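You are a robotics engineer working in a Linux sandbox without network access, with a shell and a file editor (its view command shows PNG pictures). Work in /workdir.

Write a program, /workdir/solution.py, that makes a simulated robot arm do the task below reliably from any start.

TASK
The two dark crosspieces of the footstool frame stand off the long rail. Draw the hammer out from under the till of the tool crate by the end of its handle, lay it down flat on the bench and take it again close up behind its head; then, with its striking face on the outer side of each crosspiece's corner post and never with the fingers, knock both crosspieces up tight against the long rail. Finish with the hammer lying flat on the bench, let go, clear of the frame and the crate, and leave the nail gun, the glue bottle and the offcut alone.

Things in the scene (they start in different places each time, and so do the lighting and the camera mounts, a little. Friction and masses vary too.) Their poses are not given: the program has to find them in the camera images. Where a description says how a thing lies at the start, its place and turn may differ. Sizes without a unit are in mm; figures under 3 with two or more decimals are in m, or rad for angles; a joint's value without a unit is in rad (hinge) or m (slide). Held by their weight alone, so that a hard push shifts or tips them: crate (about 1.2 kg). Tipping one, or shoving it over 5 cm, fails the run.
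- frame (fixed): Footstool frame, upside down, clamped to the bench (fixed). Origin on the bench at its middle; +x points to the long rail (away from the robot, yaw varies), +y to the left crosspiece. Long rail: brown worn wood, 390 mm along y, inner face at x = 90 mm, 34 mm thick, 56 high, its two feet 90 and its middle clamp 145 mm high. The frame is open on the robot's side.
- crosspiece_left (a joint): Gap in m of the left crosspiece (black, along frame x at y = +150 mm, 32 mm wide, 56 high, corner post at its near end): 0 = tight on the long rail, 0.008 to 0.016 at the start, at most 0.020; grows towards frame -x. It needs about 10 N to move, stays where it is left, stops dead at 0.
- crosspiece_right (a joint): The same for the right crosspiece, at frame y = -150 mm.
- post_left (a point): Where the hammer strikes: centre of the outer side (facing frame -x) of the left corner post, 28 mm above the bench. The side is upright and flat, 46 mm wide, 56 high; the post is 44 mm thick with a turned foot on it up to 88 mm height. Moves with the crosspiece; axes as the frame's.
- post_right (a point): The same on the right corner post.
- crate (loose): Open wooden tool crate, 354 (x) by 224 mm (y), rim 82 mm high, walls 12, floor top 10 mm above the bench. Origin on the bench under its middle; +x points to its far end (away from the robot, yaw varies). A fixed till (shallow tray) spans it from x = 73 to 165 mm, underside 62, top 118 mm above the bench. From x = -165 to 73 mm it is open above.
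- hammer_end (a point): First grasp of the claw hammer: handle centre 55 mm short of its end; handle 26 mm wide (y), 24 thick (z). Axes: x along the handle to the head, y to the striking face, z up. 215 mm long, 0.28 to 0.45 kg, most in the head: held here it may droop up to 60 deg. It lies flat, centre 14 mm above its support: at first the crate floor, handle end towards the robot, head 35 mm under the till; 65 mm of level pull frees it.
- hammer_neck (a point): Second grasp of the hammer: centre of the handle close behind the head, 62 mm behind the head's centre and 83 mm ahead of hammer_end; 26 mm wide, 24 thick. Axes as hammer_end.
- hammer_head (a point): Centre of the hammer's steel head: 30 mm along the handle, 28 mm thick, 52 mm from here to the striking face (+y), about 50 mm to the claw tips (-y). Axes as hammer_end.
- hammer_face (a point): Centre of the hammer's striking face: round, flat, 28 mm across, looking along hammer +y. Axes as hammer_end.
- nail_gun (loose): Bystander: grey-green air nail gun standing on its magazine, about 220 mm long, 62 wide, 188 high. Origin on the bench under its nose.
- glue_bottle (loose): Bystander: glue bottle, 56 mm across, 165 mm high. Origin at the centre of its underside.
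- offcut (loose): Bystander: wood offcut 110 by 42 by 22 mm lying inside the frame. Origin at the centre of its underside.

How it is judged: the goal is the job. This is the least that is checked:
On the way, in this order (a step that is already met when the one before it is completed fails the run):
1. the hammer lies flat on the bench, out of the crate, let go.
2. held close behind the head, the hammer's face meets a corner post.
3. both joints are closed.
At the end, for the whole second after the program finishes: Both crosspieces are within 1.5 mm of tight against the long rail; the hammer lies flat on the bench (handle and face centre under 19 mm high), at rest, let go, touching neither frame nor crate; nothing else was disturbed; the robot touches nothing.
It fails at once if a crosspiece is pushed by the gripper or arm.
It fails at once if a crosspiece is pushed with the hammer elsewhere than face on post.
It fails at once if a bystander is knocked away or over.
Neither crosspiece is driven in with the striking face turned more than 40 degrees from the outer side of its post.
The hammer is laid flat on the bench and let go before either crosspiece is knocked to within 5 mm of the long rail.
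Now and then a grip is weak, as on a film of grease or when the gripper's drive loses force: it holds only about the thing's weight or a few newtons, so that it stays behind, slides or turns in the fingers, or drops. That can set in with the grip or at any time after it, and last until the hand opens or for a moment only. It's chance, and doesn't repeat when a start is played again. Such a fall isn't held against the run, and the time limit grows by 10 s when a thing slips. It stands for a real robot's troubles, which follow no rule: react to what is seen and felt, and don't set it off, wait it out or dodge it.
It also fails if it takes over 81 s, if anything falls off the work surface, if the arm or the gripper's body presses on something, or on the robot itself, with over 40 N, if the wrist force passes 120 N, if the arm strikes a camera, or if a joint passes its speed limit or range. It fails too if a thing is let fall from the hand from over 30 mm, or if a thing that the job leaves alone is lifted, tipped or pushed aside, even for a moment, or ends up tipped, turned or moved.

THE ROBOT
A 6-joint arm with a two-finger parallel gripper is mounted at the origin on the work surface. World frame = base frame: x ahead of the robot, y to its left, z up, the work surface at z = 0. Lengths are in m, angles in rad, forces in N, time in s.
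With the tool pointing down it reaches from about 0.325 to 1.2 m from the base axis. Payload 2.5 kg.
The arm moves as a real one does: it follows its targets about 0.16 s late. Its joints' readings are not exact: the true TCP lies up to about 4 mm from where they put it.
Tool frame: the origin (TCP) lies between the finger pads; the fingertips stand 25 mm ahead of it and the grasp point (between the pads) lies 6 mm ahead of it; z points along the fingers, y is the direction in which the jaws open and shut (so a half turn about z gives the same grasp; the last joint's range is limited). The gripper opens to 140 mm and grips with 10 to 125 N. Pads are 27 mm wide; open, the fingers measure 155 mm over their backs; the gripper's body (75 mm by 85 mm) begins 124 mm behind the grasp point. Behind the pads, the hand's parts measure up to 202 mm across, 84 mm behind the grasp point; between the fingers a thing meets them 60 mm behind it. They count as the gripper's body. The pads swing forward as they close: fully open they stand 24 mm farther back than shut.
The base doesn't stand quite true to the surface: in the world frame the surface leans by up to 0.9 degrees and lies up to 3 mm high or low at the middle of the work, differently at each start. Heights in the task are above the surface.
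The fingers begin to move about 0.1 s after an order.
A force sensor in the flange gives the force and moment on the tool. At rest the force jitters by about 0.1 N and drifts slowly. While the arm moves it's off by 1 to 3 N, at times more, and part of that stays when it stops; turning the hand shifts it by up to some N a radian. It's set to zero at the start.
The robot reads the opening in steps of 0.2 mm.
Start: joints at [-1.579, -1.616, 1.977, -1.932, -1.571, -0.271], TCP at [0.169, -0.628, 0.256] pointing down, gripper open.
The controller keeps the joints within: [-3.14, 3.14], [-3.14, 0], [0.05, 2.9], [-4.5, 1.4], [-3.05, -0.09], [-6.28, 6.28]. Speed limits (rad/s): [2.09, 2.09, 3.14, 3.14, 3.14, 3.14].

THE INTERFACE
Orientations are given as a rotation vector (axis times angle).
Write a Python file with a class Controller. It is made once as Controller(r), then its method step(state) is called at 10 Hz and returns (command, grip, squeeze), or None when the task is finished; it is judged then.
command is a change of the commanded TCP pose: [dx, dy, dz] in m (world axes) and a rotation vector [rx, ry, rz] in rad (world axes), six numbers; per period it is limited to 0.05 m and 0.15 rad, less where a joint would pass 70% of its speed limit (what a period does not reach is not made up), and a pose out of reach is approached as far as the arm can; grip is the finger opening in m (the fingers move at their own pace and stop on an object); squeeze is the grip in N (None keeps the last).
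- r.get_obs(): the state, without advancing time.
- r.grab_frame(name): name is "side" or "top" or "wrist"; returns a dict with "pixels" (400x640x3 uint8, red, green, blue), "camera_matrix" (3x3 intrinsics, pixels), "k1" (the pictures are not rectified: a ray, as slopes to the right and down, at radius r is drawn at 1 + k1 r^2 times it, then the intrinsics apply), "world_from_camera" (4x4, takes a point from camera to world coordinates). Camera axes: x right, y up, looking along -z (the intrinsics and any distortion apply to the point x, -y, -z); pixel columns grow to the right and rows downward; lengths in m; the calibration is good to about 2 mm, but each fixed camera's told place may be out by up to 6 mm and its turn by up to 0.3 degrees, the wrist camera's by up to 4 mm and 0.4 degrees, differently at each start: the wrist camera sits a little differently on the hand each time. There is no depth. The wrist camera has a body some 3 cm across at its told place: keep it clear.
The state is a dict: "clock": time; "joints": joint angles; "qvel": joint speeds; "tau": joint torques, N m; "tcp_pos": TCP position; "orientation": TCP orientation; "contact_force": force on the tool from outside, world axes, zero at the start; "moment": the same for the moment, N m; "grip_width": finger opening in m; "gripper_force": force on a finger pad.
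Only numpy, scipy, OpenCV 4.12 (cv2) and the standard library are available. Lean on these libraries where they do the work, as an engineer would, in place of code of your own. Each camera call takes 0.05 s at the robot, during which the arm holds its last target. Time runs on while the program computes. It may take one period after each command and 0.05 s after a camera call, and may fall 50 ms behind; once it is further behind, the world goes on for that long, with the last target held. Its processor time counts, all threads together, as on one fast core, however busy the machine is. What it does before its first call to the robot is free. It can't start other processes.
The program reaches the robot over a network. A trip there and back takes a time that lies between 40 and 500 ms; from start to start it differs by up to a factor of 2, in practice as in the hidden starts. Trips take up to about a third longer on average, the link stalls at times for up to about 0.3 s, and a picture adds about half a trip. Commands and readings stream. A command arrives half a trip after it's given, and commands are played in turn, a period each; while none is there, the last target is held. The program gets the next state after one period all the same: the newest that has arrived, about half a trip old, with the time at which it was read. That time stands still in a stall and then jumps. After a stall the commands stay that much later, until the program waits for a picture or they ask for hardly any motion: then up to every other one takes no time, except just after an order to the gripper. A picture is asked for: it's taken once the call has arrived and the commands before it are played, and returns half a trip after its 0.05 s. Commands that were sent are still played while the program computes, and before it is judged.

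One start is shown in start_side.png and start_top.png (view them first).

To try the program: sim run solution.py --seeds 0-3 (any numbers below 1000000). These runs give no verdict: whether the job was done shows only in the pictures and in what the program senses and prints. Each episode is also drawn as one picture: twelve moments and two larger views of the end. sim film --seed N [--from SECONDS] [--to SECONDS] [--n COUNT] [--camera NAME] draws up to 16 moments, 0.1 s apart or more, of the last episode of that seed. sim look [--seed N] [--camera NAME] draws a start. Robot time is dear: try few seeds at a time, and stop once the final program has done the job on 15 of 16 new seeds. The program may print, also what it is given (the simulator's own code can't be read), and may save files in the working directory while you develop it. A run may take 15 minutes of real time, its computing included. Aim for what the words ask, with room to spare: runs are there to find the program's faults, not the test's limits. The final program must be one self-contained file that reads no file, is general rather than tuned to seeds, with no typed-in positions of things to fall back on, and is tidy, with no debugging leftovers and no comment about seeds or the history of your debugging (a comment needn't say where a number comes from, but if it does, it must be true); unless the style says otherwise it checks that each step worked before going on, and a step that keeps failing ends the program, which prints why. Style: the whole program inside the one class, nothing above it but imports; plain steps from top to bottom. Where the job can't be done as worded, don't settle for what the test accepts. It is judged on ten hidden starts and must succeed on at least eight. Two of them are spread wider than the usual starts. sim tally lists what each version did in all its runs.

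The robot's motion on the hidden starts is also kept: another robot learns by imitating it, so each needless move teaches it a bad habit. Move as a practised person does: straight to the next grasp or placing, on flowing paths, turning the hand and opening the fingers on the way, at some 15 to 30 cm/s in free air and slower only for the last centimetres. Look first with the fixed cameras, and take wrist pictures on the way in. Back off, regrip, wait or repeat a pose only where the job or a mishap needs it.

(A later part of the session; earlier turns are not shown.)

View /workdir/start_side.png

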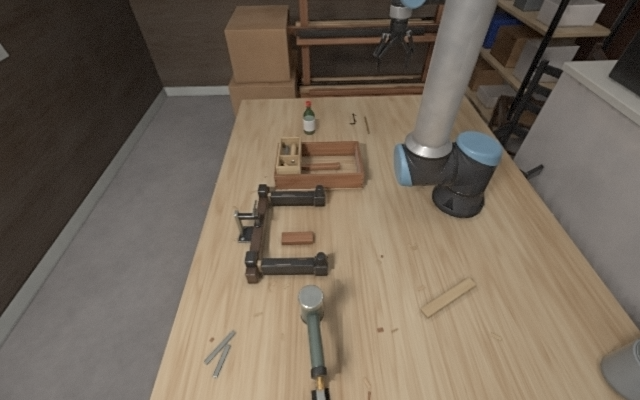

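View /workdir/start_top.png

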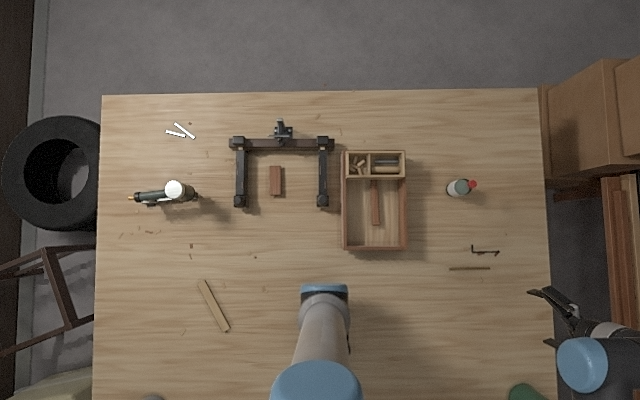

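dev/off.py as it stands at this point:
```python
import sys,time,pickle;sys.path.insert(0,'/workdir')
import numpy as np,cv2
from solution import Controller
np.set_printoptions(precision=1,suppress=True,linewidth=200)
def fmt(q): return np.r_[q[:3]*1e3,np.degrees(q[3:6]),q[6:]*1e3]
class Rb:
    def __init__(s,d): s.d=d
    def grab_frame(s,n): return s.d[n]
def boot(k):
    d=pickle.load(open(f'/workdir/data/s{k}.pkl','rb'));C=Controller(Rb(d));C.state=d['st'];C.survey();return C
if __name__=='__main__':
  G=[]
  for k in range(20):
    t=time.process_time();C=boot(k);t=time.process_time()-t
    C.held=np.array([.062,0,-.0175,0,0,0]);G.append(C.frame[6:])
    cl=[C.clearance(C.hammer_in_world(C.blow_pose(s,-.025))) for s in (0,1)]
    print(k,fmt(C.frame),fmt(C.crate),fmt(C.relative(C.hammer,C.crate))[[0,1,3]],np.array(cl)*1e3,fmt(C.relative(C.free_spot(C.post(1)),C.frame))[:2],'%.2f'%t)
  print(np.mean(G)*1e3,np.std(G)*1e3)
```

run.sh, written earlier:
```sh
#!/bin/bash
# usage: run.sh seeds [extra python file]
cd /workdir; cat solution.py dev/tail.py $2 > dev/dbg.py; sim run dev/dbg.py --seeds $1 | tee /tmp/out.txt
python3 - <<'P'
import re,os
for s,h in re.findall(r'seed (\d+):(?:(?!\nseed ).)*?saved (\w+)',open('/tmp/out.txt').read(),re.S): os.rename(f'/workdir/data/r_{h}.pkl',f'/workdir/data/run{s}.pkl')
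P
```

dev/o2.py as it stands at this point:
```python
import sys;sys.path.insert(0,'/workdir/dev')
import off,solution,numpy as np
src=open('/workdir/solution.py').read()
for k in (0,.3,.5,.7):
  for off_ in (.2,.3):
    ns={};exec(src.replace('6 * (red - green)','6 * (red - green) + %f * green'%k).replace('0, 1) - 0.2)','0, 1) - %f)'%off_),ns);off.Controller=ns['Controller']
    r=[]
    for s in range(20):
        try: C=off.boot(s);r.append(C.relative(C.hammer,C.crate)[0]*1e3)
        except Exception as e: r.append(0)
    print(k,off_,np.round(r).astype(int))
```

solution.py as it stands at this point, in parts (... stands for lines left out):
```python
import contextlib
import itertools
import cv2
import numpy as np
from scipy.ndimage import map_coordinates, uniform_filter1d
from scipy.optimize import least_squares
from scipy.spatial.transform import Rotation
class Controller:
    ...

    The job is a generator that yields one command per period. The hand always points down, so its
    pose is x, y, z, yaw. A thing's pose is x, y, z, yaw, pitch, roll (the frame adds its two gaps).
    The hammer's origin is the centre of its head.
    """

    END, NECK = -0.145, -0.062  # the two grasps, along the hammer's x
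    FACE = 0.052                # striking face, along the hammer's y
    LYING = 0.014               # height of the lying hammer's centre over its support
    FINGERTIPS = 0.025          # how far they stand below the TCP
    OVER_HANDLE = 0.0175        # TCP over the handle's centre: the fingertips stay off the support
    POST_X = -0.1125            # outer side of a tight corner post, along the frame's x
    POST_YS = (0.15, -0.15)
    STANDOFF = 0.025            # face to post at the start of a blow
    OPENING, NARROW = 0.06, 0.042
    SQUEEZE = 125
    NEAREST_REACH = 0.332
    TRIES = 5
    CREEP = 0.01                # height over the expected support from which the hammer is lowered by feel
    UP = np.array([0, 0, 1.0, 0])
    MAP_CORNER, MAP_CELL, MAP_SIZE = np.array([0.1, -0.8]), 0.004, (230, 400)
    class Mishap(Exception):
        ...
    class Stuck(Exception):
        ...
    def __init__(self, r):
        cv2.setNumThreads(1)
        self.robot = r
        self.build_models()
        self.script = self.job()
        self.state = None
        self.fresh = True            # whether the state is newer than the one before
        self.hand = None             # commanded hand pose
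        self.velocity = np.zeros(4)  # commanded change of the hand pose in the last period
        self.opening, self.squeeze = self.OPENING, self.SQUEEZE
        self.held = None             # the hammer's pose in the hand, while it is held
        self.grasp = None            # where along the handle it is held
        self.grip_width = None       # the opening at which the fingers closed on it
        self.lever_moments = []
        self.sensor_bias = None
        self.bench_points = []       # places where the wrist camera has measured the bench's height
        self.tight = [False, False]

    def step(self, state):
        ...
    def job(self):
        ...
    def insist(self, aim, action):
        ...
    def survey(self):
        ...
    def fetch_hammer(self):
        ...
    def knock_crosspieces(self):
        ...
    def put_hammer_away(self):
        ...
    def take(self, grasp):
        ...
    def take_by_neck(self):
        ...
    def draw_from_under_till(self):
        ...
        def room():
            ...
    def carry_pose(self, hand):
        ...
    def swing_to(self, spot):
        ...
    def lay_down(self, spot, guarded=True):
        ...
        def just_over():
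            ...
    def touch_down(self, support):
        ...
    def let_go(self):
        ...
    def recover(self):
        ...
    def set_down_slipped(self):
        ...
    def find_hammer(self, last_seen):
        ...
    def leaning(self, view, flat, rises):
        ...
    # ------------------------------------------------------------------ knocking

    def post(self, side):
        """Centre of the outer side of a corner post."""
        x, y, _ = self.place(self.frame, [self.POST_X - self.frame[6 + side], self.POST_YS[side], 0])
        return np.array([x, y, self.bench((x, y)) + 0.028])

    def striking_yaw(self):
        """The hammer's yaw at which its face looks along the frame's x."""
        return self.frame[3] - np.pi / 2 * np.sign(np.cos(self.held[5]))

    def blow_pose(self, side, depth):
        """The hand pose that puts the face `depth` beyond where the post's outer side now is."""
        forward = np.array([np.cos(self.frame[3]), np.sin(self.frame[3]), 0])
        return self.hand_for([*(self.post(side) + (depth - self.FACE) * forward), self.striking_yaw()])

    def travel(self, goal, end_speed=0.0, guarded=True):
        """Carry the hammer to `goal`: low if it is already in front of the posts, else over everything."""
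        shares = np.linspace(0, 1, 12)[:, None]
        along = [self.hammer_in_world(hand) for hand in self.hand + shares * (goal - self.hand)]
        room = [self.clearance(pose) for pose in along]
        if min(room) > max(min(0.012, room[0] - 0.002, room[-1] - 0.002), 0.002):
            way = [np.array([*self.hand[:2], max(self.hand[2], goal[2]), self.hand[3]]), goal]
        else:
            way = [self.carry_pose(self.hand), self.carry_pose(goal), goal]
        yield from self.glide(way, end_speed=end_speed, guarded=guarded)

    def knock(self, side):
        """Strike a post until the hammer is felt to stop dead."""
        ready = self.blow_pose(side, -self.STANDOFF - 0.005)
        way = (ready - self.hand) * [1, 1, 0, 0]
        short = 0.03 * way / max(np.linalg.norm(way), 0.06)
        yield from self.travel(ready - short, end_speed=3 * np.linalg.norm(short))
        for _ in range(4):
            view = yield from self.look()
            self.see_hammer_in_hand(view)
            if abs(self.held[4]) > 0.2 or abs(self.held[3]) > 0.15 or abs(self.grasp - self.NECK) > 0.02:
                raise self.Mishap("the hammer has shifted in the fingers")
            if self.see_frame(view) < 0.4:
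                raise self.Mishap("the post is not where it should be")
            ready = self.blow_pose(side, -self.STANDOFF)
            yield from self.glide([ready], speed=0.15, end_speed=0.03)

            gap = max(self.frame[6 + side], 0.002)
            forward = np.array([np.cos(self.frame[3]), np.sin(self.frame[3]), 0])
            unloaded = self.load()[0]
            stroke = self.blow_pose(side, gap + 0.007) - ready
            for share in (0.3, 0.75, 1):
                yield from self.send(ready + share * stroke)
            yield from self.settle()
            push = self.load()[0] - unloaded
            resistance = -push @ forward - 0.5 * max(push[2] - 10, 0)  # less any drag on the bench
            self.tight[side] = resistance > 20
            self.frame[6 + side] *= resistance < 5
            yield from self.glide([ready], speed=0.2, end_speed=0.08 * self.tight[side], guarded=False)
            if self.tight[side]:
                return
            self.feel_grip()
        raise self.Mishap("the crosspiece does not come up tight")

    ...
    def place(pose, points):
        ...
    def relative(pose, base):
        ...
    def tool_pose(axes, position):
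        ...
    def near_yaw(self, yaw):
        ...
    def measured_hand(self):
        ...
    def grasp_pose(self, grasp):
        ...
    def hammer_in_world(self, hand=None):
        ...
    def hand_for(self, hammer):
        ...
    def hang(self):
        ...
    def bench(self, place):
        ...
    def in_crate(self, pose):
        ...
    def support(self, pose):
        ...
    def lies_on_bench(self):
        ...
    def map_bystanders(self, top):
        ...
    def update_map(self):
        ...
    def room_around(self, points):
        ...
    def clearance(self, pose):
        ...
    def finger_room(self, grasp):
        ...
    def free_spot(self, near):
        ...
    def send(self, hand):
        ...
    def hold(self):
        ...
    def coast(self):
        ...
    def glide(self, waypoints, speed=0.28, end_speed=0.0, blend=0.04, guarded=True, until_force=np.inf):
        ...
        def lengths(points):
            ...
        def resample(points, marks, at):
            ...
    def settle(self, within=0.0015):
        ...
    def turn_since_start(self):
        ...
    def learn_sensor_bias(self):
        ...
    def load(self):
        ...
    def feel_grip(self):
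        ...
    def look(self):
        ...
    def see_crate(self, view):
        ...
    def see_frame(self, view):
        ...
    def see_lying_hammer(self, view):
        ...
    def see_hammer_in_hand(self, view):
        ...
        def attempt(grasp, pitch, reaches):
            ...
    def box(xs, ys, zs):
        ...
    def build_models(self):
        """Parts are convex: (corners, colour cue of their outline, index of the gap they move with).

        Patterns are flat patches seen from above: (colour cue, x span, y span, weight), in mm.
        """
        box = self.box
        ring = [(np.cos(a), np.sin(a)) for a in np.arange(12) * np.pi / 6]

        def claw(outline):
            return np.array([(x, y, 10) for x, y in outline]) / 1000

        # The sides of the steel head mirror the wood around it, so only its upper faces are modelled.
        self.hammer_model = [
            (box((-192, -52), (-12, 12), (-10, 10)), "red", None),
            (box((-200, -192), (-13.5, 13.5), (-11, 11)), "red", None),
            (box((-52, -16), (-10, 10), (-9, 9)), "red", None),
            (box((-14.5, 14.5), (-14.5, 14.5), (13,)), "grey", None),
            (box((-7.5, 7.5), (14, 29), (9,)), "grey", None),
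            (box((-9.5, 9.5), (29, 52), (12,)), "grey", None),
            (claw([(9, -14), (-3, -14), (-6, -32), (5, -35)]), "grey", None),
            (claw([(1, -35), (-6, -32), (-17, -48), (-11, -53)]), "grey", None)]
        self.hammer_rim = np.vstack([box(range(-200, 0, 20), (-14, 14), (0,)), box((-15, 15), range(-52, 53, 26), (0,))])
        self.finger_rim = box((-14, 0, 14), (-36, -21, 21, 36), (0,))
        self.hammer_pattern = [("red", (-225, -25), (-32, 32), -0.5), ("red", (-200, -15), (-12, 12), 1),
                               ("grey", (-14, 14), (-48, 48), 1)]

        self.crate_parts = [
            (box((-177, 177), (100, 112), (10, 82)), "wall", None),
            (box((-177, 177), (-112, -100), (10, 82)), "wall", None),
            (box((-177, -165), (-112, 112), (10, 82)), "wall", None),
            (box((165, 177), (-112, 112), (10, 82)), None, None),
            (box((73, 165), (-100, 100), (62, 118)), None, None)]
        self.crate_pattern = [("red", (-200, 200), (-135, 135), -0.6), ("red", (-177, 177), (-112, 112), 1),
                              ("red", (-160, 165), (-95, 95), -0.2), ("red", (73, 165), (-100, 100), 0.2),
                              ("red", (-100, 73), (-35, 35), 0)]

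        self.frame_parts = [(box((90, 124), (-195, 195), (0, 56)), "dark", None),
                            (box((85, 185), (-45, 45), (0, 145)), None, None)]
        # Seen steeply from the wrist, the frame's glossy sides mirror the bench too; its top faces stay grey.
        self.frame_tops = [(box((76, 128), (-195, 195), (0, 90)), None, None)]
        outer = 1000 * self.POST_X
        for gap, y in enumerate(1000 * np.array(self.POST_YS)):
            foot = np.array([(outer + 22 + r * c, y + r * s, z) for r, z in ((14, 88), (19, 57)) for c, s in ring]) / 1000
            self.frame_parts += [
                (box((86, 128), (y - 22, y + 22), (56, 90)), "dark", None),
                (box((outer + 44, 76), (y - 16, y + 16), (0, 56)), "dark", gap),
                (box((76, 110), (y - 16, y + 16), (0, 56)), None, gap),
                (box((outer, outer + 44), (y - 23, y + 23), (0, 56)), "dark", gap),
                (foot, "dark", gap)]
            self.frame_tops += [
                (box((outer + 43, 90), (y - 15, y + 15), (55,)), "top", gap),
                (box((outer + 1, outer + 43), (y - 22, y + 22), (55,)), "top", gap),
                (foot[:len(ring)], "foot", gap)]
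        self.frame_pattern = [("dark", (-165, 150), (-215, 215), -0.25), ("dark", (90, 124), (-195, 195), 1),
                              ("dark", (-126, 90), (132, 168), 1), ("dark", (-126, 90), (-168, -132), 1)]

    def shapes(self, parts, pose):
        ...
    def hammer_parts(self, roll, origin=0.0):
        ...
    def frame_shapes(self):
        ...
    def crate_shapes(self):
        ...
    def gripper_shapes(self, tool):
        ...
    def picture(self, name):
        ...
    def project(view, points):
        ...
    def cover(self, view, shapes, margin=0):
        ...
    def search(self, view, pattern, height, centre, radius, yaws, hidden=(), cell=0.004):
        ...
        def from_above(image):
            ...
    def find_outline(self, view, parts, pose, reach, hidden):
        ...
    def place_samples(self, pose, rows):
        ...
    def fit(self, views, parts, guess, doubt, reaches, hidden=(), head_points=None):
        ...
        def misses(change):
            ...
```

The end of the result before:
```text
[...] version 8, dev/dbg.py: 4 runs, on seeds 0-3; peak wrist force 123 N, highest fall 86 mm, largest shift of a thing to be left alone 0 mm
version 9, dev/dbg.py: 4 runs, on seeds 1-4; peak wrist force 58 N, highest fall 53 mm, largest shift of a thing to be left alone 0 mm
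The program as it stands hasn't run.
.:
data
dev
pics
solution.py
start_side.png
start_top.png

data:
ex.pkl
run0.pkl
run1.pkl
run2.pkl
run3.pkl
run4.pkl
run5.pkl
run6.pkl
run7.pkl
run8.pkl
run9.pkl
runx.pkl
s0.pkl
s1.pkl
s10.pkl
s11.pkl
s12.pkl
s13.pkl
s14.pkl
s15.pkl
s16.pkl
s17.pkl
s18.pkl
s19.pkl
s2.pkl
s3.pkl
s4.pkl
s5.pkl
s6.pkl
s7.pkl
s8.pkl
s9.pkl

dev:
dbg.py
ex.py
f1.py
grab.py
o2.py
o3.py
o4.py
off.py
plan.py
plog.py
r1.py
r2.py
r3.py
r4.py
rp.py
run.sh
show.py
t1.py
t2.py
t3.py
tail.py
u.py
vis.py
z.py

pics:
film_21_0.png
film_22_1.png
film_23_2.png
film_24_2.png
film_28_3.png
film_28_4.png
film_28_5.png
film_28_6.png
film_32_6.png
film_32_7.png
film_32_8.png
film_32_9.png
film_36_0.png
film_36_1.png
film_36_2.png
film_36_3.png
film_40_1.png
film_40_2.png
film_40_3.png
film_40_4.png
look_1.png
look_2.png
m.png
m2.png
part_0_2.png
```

```bash
cd /workdir && sed -n 664,680p solution.py; sed -n 896,960p solution.py; sim --help; cat dev/show.py dev/plog.py dev/grab.py
```

View /workdir/start_top.png

```text
            self.bench_points.append(self.place(pose, [-0.05, 0, 0]) - (0, 0, self.LYING))

    def see_hammer_in_hand(self, view):
        """Measure how the hammer sits in the fingers; it may have slid or turned between the pads."""
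        hand, hidden = view["hand_pose"], self.crate_shapes()
        expected = self.hammer_in_world(hand)
        pivot = self.place(expected, [self.grasp, 0, 0])

        def attempt(grasp, pitch, reaches):
            parts = self.hammer_parts(expected[5], grasp)
            pose, quality = self.fit([view], parts, [*pivot, expected[3], pitch, expected[5]],
                                     [0.005, 0.005, 0.002, 0.03, 0.1, 0.01], reaches, hidden, head_points=20)
            return quality, np.array([*self.place(pose, [-grasp, 0, 0]), *pose[3:]])

        quality, pose = attempt(self.grasp, expected[4], (10, 3))
        if quality < 0.55 * np.cos(pose[4]):
            others = itertools.product(self.grasp + np.array([0, -0.02, 0.02, -0.04]), np.radians([0, 15, 30, 45, 60]))
        return self.place(pose, points)

    def fit(self, views, parts, guess, doubt, reaches, hidden=(), head_points=None):
        """Fit a thing's outline to the pictures, given a guess of its pose and the doubt in each figure.

        Returns the pose and the share of the visible outline that lies on a clear edge.
        With `head_points`, the share is no more than that for the hammer's head, of at least so many samples.
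        """
        guess, doubt = np.array(guess, float), np.array(doubt, float)
        masks = [self.cover(view, hidden, 1) | view["blind"] for view in views]
        change = np.zeros(len(guess))

        def misses(change):
            pose = guess + doubt * change
            return np.concatenate([
                ((self.project(view, self.place_samples(pose, rows)) - rows[:, 7:9]) * rows[:, 5:7]).sum(axis=1)
                for view, rows in zip(views, samples) if len(rows)])

        for reach in reaches:
            samples = [self.find_outline(view, parts, guess + doubt * change, reach, mask)
                       for view, mask in zip(views, masks)]
            cue, strength = np.vstack(samples)[:, [4, 9]].T
            if len(strength) < 15:
                return guess, 0.0
            weight, soft = 0.4 * np.clip(strength / 0.4 - 0.25, 0, 1), 0.35 * reach
            change = least_squares(lambda c: np.r_[weight * soft * np.arcsinh(misses(c) / soft), c], change,
                                   max_nfev=5, ftol=0.01, x_scale="jac").x
        good = (np.abs(misses(change)) < reaches[-1]) & (strength > 0.15)
        quality = good.mean()
        head = good[cue == list(views[0]["cues"]).index("grey")]
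        if head_points is not None and max(len(head), head_points) > 10:
            quality = min(quality, head.sum() / max(len(head), head_points))
        return guess + doubt * change, quality
usage: sim [-h] {run,look,film,tally} ...

positional arguments:
  {run,look,film,tally}

options:
  -h, --help            show this help message and exit
import sys,pickle,cv2,numpy as np
log,shots,fits=pickle.load(open(f'/workdir/data/run{sys.argv[1]}.pkl','rb'))
ims=[cv2.undistort(f['pixels'],f['camera_matrix'],np.array([f['k1'],0,0,0]))[...,::-1].copy() for n,t,f,st in shots]
for name,vs,q,g in fits:
    for i,rows,px in vs:
        if px is None: continue
        for p,r in zip(px,rows): cv2.circle(ims[i],tuple(p.round().astype(int)),1,(0,255,0) if r[9]>.2 and np.linalg.norm(p-r[7:9])<2 else (0,0,255),-1)
for im,s in zip(ims,shots): cv2.putText(im,'%s %.1f'%s[:2],(5,20),0,.7,(0,255,255),2)
ims=ims[1:] if len(sys.argv)<3 else ims[int(sys.argv[2]):int(sys.argv[3])]
ims+=[ims[0]*0]*(-len(ims)%3)
cv2.imwrite('/workdir/pics/m.png',np.vstack([np.hstack(ims[i:i+3]) for i in range(0,len(ims),3)]))
import sys,pickle,numpy as np
np.set_printoptions(precision=2,suppress=True,linewidth=200)
log,shots,fits=pickle.load(open(f'/workdir/data/run{sys.argv[1]}.pkl','rb'))
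a,b=map(float,sys.argv[2:4]);p=None
for l in log:
    v=0 if p is None else np.linalg.norm(l['tcp_pos']-p['tcp_pos'])/max(l['clock']-p['clock'],1e-3);p=l
    if a<=l['clock']<=b: print('%.2f'%l['clock'],(l['cmd'][:3]*1e3).round(),(l['tcp_pos']*1e3).round(1),'v%.2f'%v,l['load'][0].round(1),np.array(l['lm']),'%.1f %.0f'%(l['grip_width']*1e3,l['gripper_force']))
import numpy as np, pickle, time, os
class Controller:
    def __init__(s,r):
        s.r=r
    def step(s,st):
        d={'st':st}
        for n in ('top','side','wrist'):
            d[n]=s.r.grab_frame(n)
            print(n,s.r.get_obs()['clock'])
        k=len([f for f in os.listdir('/workdir/data') if f.startswith('g')])
        import hashlib
        h=hashlib.md5(d['top']['world_from_camera'].tobytes()).hexdigest()[:6]
        pickle.dump(d,open('/workdir/data/g_%s.pkl'%h,'wb'))
        print('saved',h)
        if k==0:
            print(st)
            for n in ('top','side','wrist'): print({a:b for a,b in d[n].items() if a!='pixels'})
        return None
```

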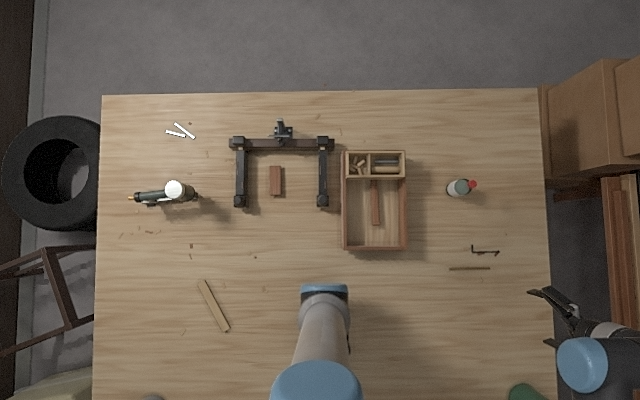

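```bash
cd /workdir && cp solution.py dev/v9.py && python3 - <<'P'
s=open('solution.py').read()
old=s[s.index('    def striking_yaw(self):'):s.index('    def travel(self')]
new='''    def striking_yaw(self):
        """The hammer's yaw at which its face looks along the frame's x, but for the slant."""
        return self.frame[3] + self.slant - np.pi / 2 * np.sign(np.cos(self.held[5]))

    def blow_pose(self, side, depth):
        """The hand pose that puts the face `depth` beyond where the post's outer side now is."""
        forward, facing = (np.array([np.cos(yaw), np.sin(yaw), 0]) for yaw in self.frame[3] + np.array([0, self.slant]))
        rim_lead = self.FACE_RADIUS * abs(np.sin(self.slant))
        head = self.post(side) + (depth - rim_lead) * forward - self.FACE * facing
        return self.hand_for([*head, self.striking_yaw()])

    def choose_slant(self, side):
        """Strike square if the claw and the handle's end have room for it, else as little aslant as gives them room."""
        merits = {}
        for slant in np.radians([0, 5, 10, 15, 20, 25, -5, -10]):
            self.slant = slant
            poses = [self.hammer_in_world(self.blow_pose(side, depth)) for depth in (-self.STANDOFF, 0, 0.02)]
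            room = min(self.room_around(self.place(pose, self.hammer_tips)) for pose in poses)
            merits[slant] = min(room, 0.03) - 0.02 * abs(slant)
        self.slant = max(merits, key=merits.get)

'''
s=s.replace(old,new)
s=s.replace('''        """Strike a post until the hammer is felt to stop dead."""
''','''        """Strike a post until the hammer is felt to stop dead."""
        self.choose_slant(side)
''')
s=s.replace('''    FACE = 0.052                # striking face, along the hammer's y
''','''    FACE = 0.052                # striking face, along the hammer's y
    FACE_RADIUS = 0.014
''')
s=s.replace('''        self.finger_rim = box(''','''        self.hammer_tips = np.vstack([box(range(-200, -90, 20), (-14, 14), (0,)), box((-15, 15), (-52,), (0,))])
        self.finger_rim = box(''')
s=s.replace('''        self.hand = None             # commanded hand pose
''','''        self.frame = self.crate = self.hammer = None  # poses; the hammer's is where it last lay
        self.bystanders = self.distances = None       # maps of the bench
        self.camera_from_tool = None
        self.start_yaw = None
        self.hand = None             # commanded hand pose
''')
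s=s.replace('''        self.tight = [False, False]
''','''        self.slant = 0.0             # turn of the striking face away from square to the post
        self.tight = [False, False]  # left and right crosspiece
''')
open('solution.py','w').write(s)
P
cat > dev/o5.py <<'P'
import sys;sys.path.insert(0,'/workdir/dev')
import off,numpy as np,time
for s in range(20):
    C=off.boot(s);C.held=np.array([.062,0,-.0175,0,0,0]);o=[]
    for side in (1,0):
        t=time.process_time();C.choose_slant(side);t=time.process_time()-t
        o+=[np.degrees(C.slant),1e3*C.room_around(C.place(C.hammer_in_world(C.blow_pose(side,.02)),C.hammer_tips))]
    print(s,np.round(o),'%.0fms'%(t*1e3))
P
python3 dev/o5.py
```

```text
0 [ 0. 79.  0. 78.] 11ms
1 [ 0. 79.  0. 78.] 10ms
2 [ 0. 81.  0. 80.] 10ms
3 [ 0. 77.  0. 79.] 11ms
4 [ 0. 82.  0. 81.] 10ms
5 [ 0. 78.  0. 82.] 10ms
6 [ 0. 81.  0. 81.] 10ms
7 [ 0. 80.  0. 78.] 12ms
8 [ 0. 79.  0. 79.] 14ms
9 [ 0. 78.  0. 79.] 16ms
10 [ 0. 78.  0. 81.] 17ms
11 [ 0. 78.  0. 82.] 18ms
12 [ 0. 80.  5. 40.] 18ms
13 [ 0. 79.  0. 78.] 17ms
14 [ 0. 46.  0. 81.] 18ms
15 [ 0. 77.  0. 80.] 17ms
16 [ 0. 79.  0. 81.] 17ms
17 [ 0. 73.  0. 81.] 17ms
18 [ 0. 79.  0. 80.] 18ms
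19 [ 0. 79.  0. 56.] 17ms
```

```bash
cd /workdir && dev/run.sh 12,14 2>&1 | cut -c1-220
```

```text
seed 12: ran (24.71 s)
  peaks (forces smoothed over 0.04 s; joint_speed as a share of its limit): {'wrist_N': 64.67, 'joint_speed': 0.39}
  printed:
    0.0 frame q=0.86 n=195 [577.  231.   -0.4   0.3  -0.   -0.   11.1  12.1] d [-1.   3.  -0.4  0.3 -0.  -0.  -0.9  0.1] 100ms
    0.0 frame q=0.89 n=107 [576.7 231.2  -0.8   0.5  -0.   -0.    9.4  14.3] d [-0.3  0.2 -0.4  0.2 -0.   0.  -1.7  2.2] 32ms
    0.0 crate q=0.94 n=198 [ 493.6 -380.1    2.4  -12.4   -0.    -0. ] d [-0.4 -8.1  2.4 -0.4 -0.  -0. ] 72ms
    saved 637053
    2.9 crate q=0.93 n=116 [ 494.8 -385.9    6.3  -12.7   -0.    -0. ] d [ 1.2 -5.8  3.8 -0.3 -0.  -0. ] 35ms
    3.0 hammer q=1.00 n=75 [ 605.1 -399.9   30.2  -12.    -0.    -0. ] d [ 8.8 -2.7 -0.   0.4 -0.  -0. ] 48ms
    5.5 hammer* q=0.84 n=161 [ 400.5 -354.7   33.9  -11.7   -0.7    0. ] d [-1.4  0.8 -0.1  0.4 -0.7  0. ] 44ms
    6.5 hammer* q=0.84 n=146 [ 398.  -354.1  107.1  -12.    -2.5    0.2] d [-0.7  0.6 -0.1 -0.3 -2.5  0.2] 36ms
    9.4 hammer* q=0.83 n=163 [369.1 204.7 127.1 -89.5  -0.5   0.3] d [ 0.3 -0.3  0.  -0.1 -0.5  0.1] 35ms
    9.4 tops q=0.78 n=115 [575.3 223.9   2.8   0.1  -0.   -0.   10.   14.3] d [-1.7 -7.1 -0.2 -0.1 -0.   0.   0.   0. ] 72ms
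    touch after 15.6 mm creep, actual 12.3; held [142.8   1.1 -17.5] [-0.  -0.   0.3] bench felt 0.9 model 3.3
    12.4 hammer q=0.94 n=198 [368.5  79.9  19.5 -89.9   0.    0.3] d [-2.4  3.9  2.2 -0.   0.  -0. ] 48ms
    14.2 hammer* q=0.95 n=122 [369.  140.2  26.5 -90.3   2.4   0.3] d [ 1.5 -0.1  0.3 -0.4  2.4  0. ] 32ms
    14.2 tops q=0.82 n=125 [572.4 224.3   4.8   0.1  -0.   -0.   10.   14.3] d [-2.9  0.4 -0.4 -0.1 -0.   0.   0.   0. ] 52ms
    15.1 settled load [-17.4   0.   -0.7] gaps [10.  14.3]
    16.0 hammer* q=0.95 n=122 [377.5 136.1  33.  -90.2   2.8   0.3] d [ 0.6 -0.   0.2 -0.3  2.8  0.1] 35ms
    16.0 tops q=0.79 n=118 [573.8 224.2   4.8   0.   -0.   -0.   10.   -0. ] d [ 1.4 -0.1 -0.5 -0.  -0.   0.   0.  -0. ] 64ms
    17.0 settled load [-31.6   0.5   2.5] gaps [10. -0.]
    18.9 hammer* q=0.93 n=122 [367.2 378.5  32.4 -85.5   2.5   0.4] d [ 0.3 -0.1  0.  -0.1  2.5  0.1] 42ms
    18.9 tops q=0.78 n=117 [575.1 223.2   4.    0.   -0.   -0.   10.    0. ] d [ 1.3 -1.  -0.7 -0.  -0.  -0.  -0.   0. ] 72ms
    19.9 settled load [-29.4   4.1   0.4] gaps [10.  0.]
    touch after 13.0 mm creep, actual 9.3; held [ 62.    1.4 -17.5] [-0.8  0.   0.4] bench felt 5.2 model 4.5
    22.8 hammer q=0.96 n=143 [376.2 368.5  19.3 -84.3   0.    0.4] d [ 1.7 -0.   0.8  0.7  0.  -0. ] 40ms
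    Done: both crosspieces are tight and the hammer lies on the bench.
seed 14: ran (24.43 s)
  peaks (forces smoothed over 0.04 s; joint_speed as a share of its limit): {'wrist_N': 60.41, 'joint_speed': 0.45}
  printed:
    0.0 frame q=0.92 n=195 [624.7 166.2   0.2  17.7  -0.   -0.   11.6  11.4] d [ 4.7  4.2  0.2  1.7 -0.  -0.  -0.4 -0.6] 64ms
    0.0 frame q=0.92 n=105 [622.7 166.2  -0.1  17.8  -0.   -0.   10.9   8.5] d [-1.9  0.  -0.3  0.1 -0.  -0.  -0.7 -2.9] 24ms
    0.0 crate q=0.93 n=200 [ 504.6 -208.8    0.3   10.    -0.     0. ] d [-1.4 -4.8  0.3 -2.  -0.   0. ] 36ms
    saved fa762f
    3.4 crate q=0.77 n=115 [ 500.8 -211.2    1.3    9.7   -0.     0. ] d [-3.8 -2.4  1.  -0.2  0.   0. ] 52ms
    3.4 crate q=0.78 n=116 [ 500.8 -210.7    1.3    9.8    0.     0. ] d [-2.6 -8.8  1.  -0.1  0.   0. ] 40ms
    3.4 crate q=0.81 n=114 [ 500.8 -211.5    1.3    9.7   -0.     0. ] d [-5.   4.2  1.  -0.3  0.  -0. ] 32ms
    3.4 hammer q=0.99 n=73 [ 607.  -192.1   25.3    4.3    0.    -0. ] d [ 3.8  0.7  0.   0.3  0.  -0. ] 40ms
    6.0 hammer* q=0.84 n=158 [ 398.5 -212.9   29.1    4.    -2.1    0.1] d [-2.6  0.2 -0.1 -0.2 -2.1  0.1] 40ms
    7.0 hammer* q=0.65 n=160 [ 398.3 -213.7  102.7    4.    -1.7    0.1] d [ 0.5  0.1 -0.  -0.1 -1.7  0. ] 43ms
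    9.1 hammer* q=0.83 n=153 [430.   82.6 121.8 -71.2  -0.8   0.2] d [-0.1  0.4 -0.1  0.  -0.8  0. ] 36ms
    9.1 tops q=0.77 n=114 [620.4 160.2   0.8  17.5  -0.   -0.   10.9  10. ] d [-4.3 -6.  -0.2 -0.2 -0.  -0.   0.   0. ] 68ms
    touch after 14.3 mm creep, actual 11.2; held [142.3  -0.2 -17.5] [-0.3  0.   0.2] bench felt -0.1 model 1.0
    12.0 hammer q=0.92 n=196 [471.5 -41.9  15.1 -72.1  -0.    0.2] d [-4.9 -0.9  0.1 -2.6 -0.   0. ] 40ms
    13.7 hammer* q=0.96 n=121 [451.7  17.7  22.9 -72.    1.9   0.2] d [-0.3  1.   0.8  0.4  1.9  0. ] 23ms
    13.7 tops q=0.74 n=122 [619.  162.4   0.7  17.4  -0.   -0.   10.9  10. ] d [-1.4  2.2 -0.4 -0.1 -0.   0.   0.   0. ] 52ms
    14.6 settled load [-43.8 -15.1   5.4] gaps [10.9 10. ]
    16.5 hammer* q=0.87 n=121 [377.4 252.4  29.  -72.6   2.9   0.2] d [0.2 0.5 0.3 0.  2.9 0. ] 26ms
    16.5 tops q=0.74 n=121 [617.  159.6   0.7  17.2  -0.   -0.   10.9   0. ] d [-2.  -2.8 -0.2 -0.1  0.  -0.   0.   0. ] 52ms
    17.6 settled load [-14.   -4.3  -0.1] gaps [10.9  0. ]
    18.5 hammer* q=0.92 n=123 [370.8 303.3  29.1 -72.8   2.8   0.3] d [ 0.3 -0.2  0.3 -0.1  2.8  0. ] 35ms
    18.5 tops q=0.66 n=119 [618.8 160.5   0.8  17.1  -0.   -0.   -0.    0. ] d [ 1.8  0.9 -0.1 -0.1 -0.  -0.  -0.   0. ] 67ms
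    19.5 settled load [-32.1  -8.2   3.8] gaps [-0.  0.]
    touch after 14.3 mm creep, actual 11.1; held [ 60.6   0.9 -17.5] [ 0.3 -0.   0.3] bench felt -0.2 model 0.9
    22.6 hammer q=0.98 n=140 [390.4 245.8  14.7 -73.1   0.    0.3] d [-6.3 -0.7 -0.3 -3.3  0.   0. ] 40ms
    Done: both crosspieces are tight and the hammer lies on the bench.
seed 12 drawn, picture: /workdir/pics/film_42_12.png
seed 14 drawn, picture: /workdir/pics/film_42_14.png
2 run
```

View /workdir/pics/film_42_12.png

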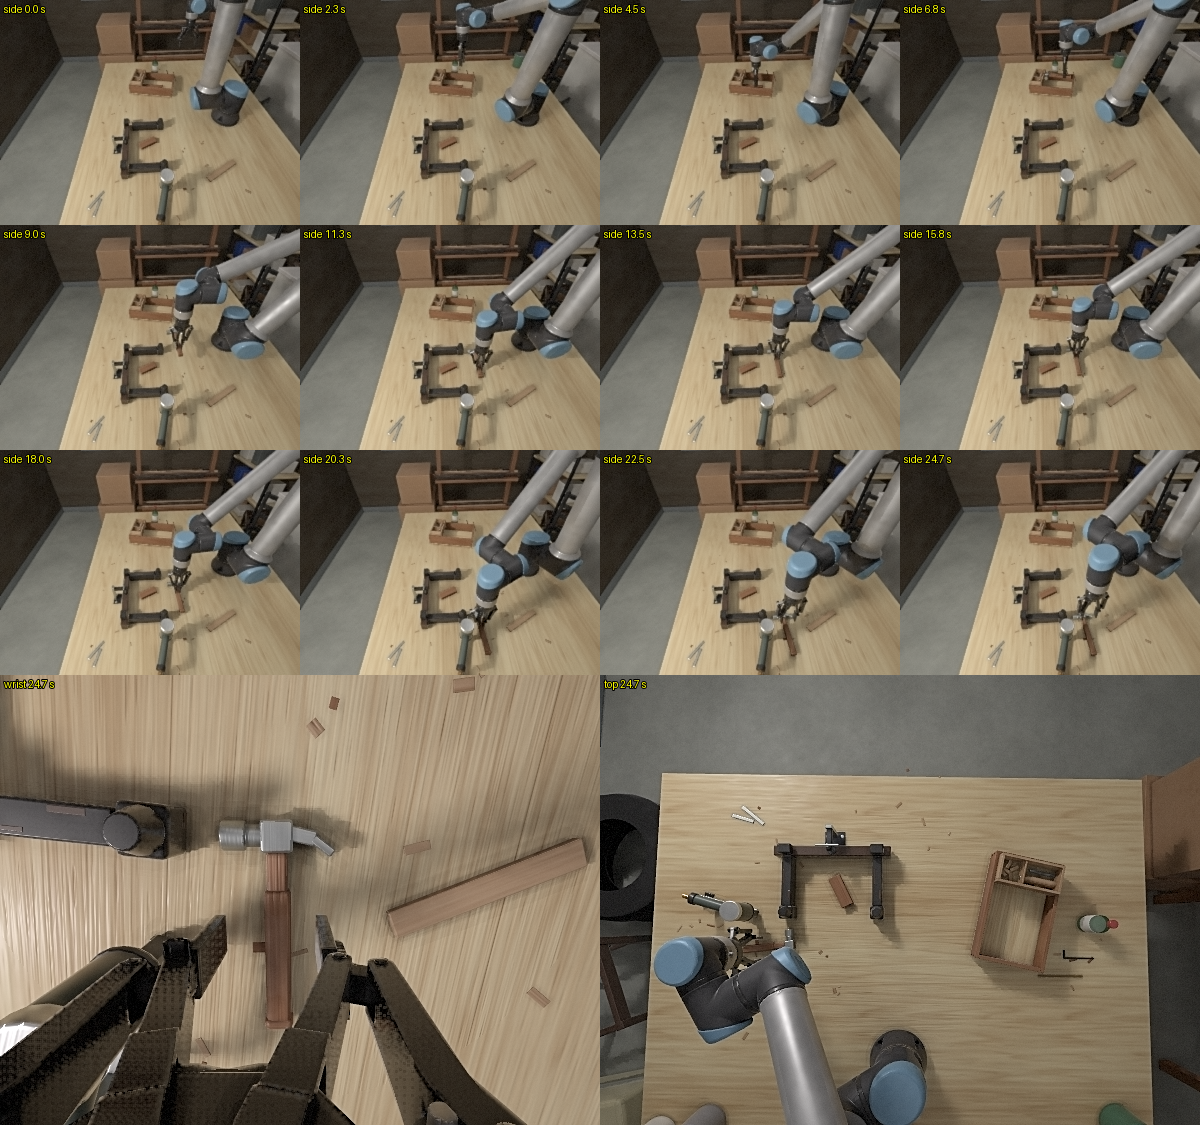

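```bash
cd /workdir && cat > dev/o6.py <<'P'
import sys;sys.path.insert(0,'/workdir/dev')
import off,numpy as np,cv2,pickle
np.set_printoptions(precision=0,suppress=True)
ims=[]
for s in range(20):
    C=off.boot(s);C.held=np.array([.062,0,-.0175,0,0,0])
    C.distances=C.MAP_CELL*cv2.distanceTransform(1-C.bystanders,cv2.DIST_L2,5)
    h=C.hammer_in_world(C.blow_pose(0,.018))
    pts=np.vstack([C.box((-82,),(-75,-40,0,40,75),(0,)),C.box((-102,),(-45,0,45),(0,))])
    print(s,'hand room %.0f'%(1e3*C.room_around(C.place(h,pts))), 'post room %.0f'%(1e3*C.room_around(C.post(0)[None])))
    if s in (12,19):
        d=pickle.load(open(f'data/s{s}.pkl','rb'))
        for n in ('top','side'):
            v=C.picture(n);f=d[n];im=cv2.undistort(f['pixels'],f['camera_matrix'],np.array([f['k1'],0,0,0]))[...,::-1]
            c=C.project(v,C.post(0)[None]+(0,.08,0.05))[0].astype(int);o=c-(75,65)
            im=cv2.resize(cv2.getRectSubPix(im.copy(),(151,131),tuple(map(float,c))),None,fx=4,fy=4,interpolation=cv2.INTER_CUBIC)
            for z,col in((0,(0,255,0)),(.12,(0,0,255))):
              for p in C.project(v,C.place(h,pts+(0,0,z))): cv2.circle(im,tuple(((p-o+.5)*4).astype(int)),3,col,-1)
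            ims.append(im);print(v['eye']*1e3)
cv2.imwrite('pics/m.png',np.vstack([np.hstack(ims[:2]),np.hstack(ims[2:])]))
P
python3 dev/o6.py; sim film --seed 12 --from 19.2 --to 22.2 --n 4 --camera side
```

View /workdir/pics/m.png

```text
0 hand room 209 post room 302
1 hand room 206 post room 278
2 hand room 186 post room 289
3 hand room 237 post room 314
4 hand room 197 post room 275
5 hand room 229 post room 324
6 hand room 238 post room 292
7 hand room 141 post room 239
8 hand room 233 post room 290
9 hand room 192 post room 290
10 hand room 273 post room 345
11 hand room 76 post room 164
12 hand room 79 post room 183
[ 439.   13. 1189.]
[550. 833. 881.]
13 hand room 176 post room 277
14 hand room 251 post room 302
15 hand room 180 post room 288
16 hand room 221 post room 323
17 hand room 280 post room 342
18 hand room 162 post room 254
19 hand room 64 post room 156
[ 454.  -17. 1206.]
[542. 798. 876.]
picture: /workdir/pics/part_1_12.png
```

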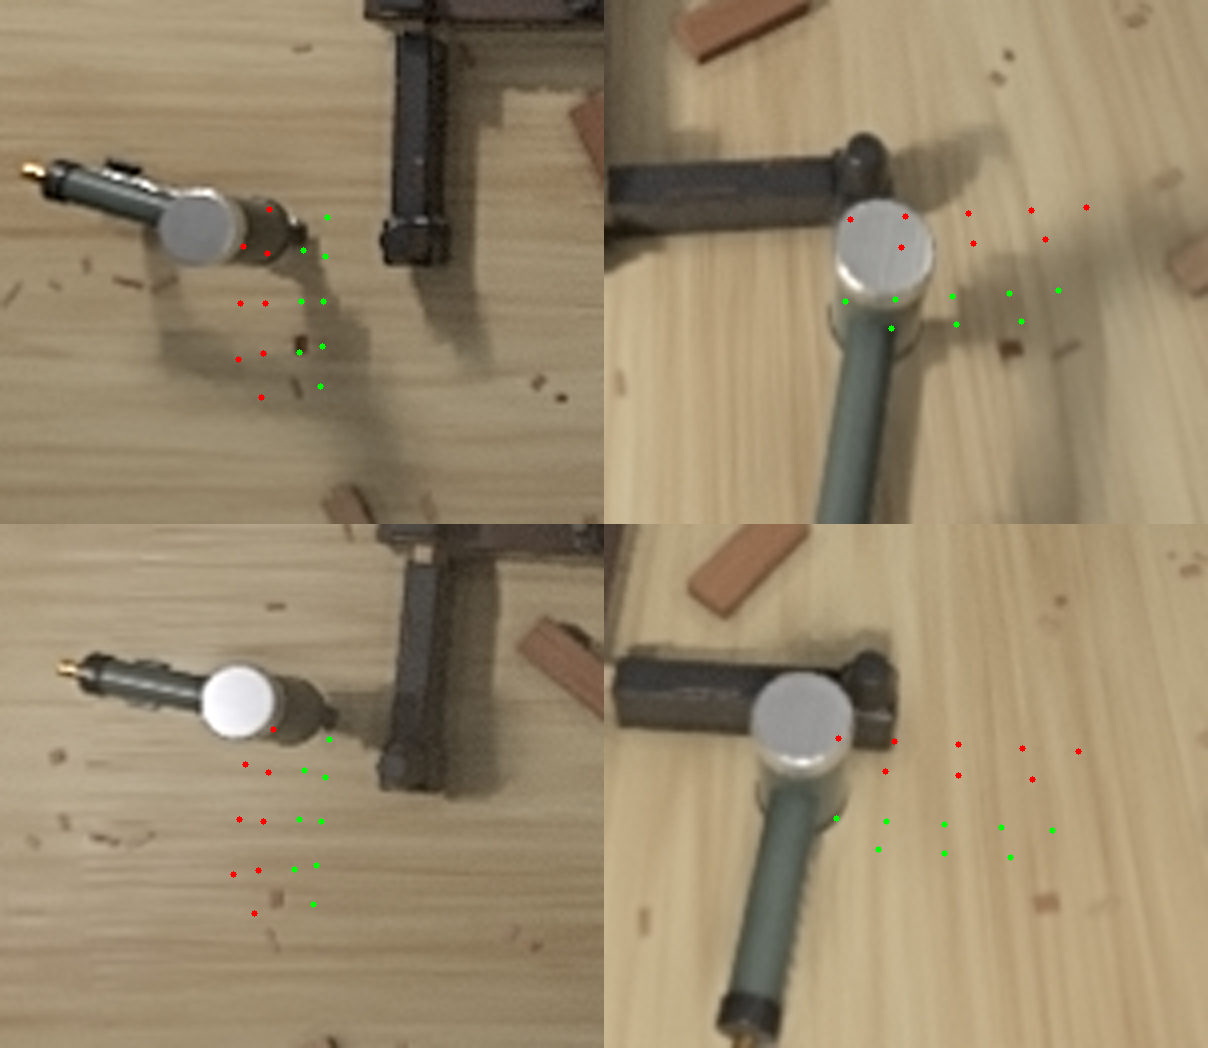

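```bash
cd /workdir && sim tally | tail -2; sim film --seed 12 --from 19.3 --to 20.2 --n 4 --camera top; cat > dev/o7.py <<'P'
import sys;sys.path.insert(0,'/workdir/dev')
import off,numpy as np,cv2,pickle
ims=[]
for s in range(20):
    C=off.boot(s);d=pickle.load(open(f'data/s{s}.pkl','rb'));row=[]
    v=C.picture('top');f=d['top'];im=cv2.undistort(f['pixels'],f['camera_matrix'],np.array([f['k1'],0,0,0]))[...,::-1].copy()
    c=C.project(v,np.array([[.52,.56,0.05]]))[0]
    cr=lambda im:cv2.resize(cv2.getRectSubPix(im,(160,120),tuple(map(float,c))),None,fx=2,fy=2,interpolation=cv2.INTER_CUBIC)
    ims.append(cr(im))
cv2.imwrite('pics/m.png',np.vstack([np.hstack(ims[i:i+5]) for i in range(0,20,5)]))
P
python3 dev/o7.py
```

View /workdir/pics/m.png

```text
version 10, dev/dbg.py: 2 runs, on seeds 12,14; peak wrist force 65 N, highest fall 0 mm, largest shift of a thing to be left alone 0 mm
The program as it stands hasn't run.
picture: /workdir/pics/part_2_12.png
```

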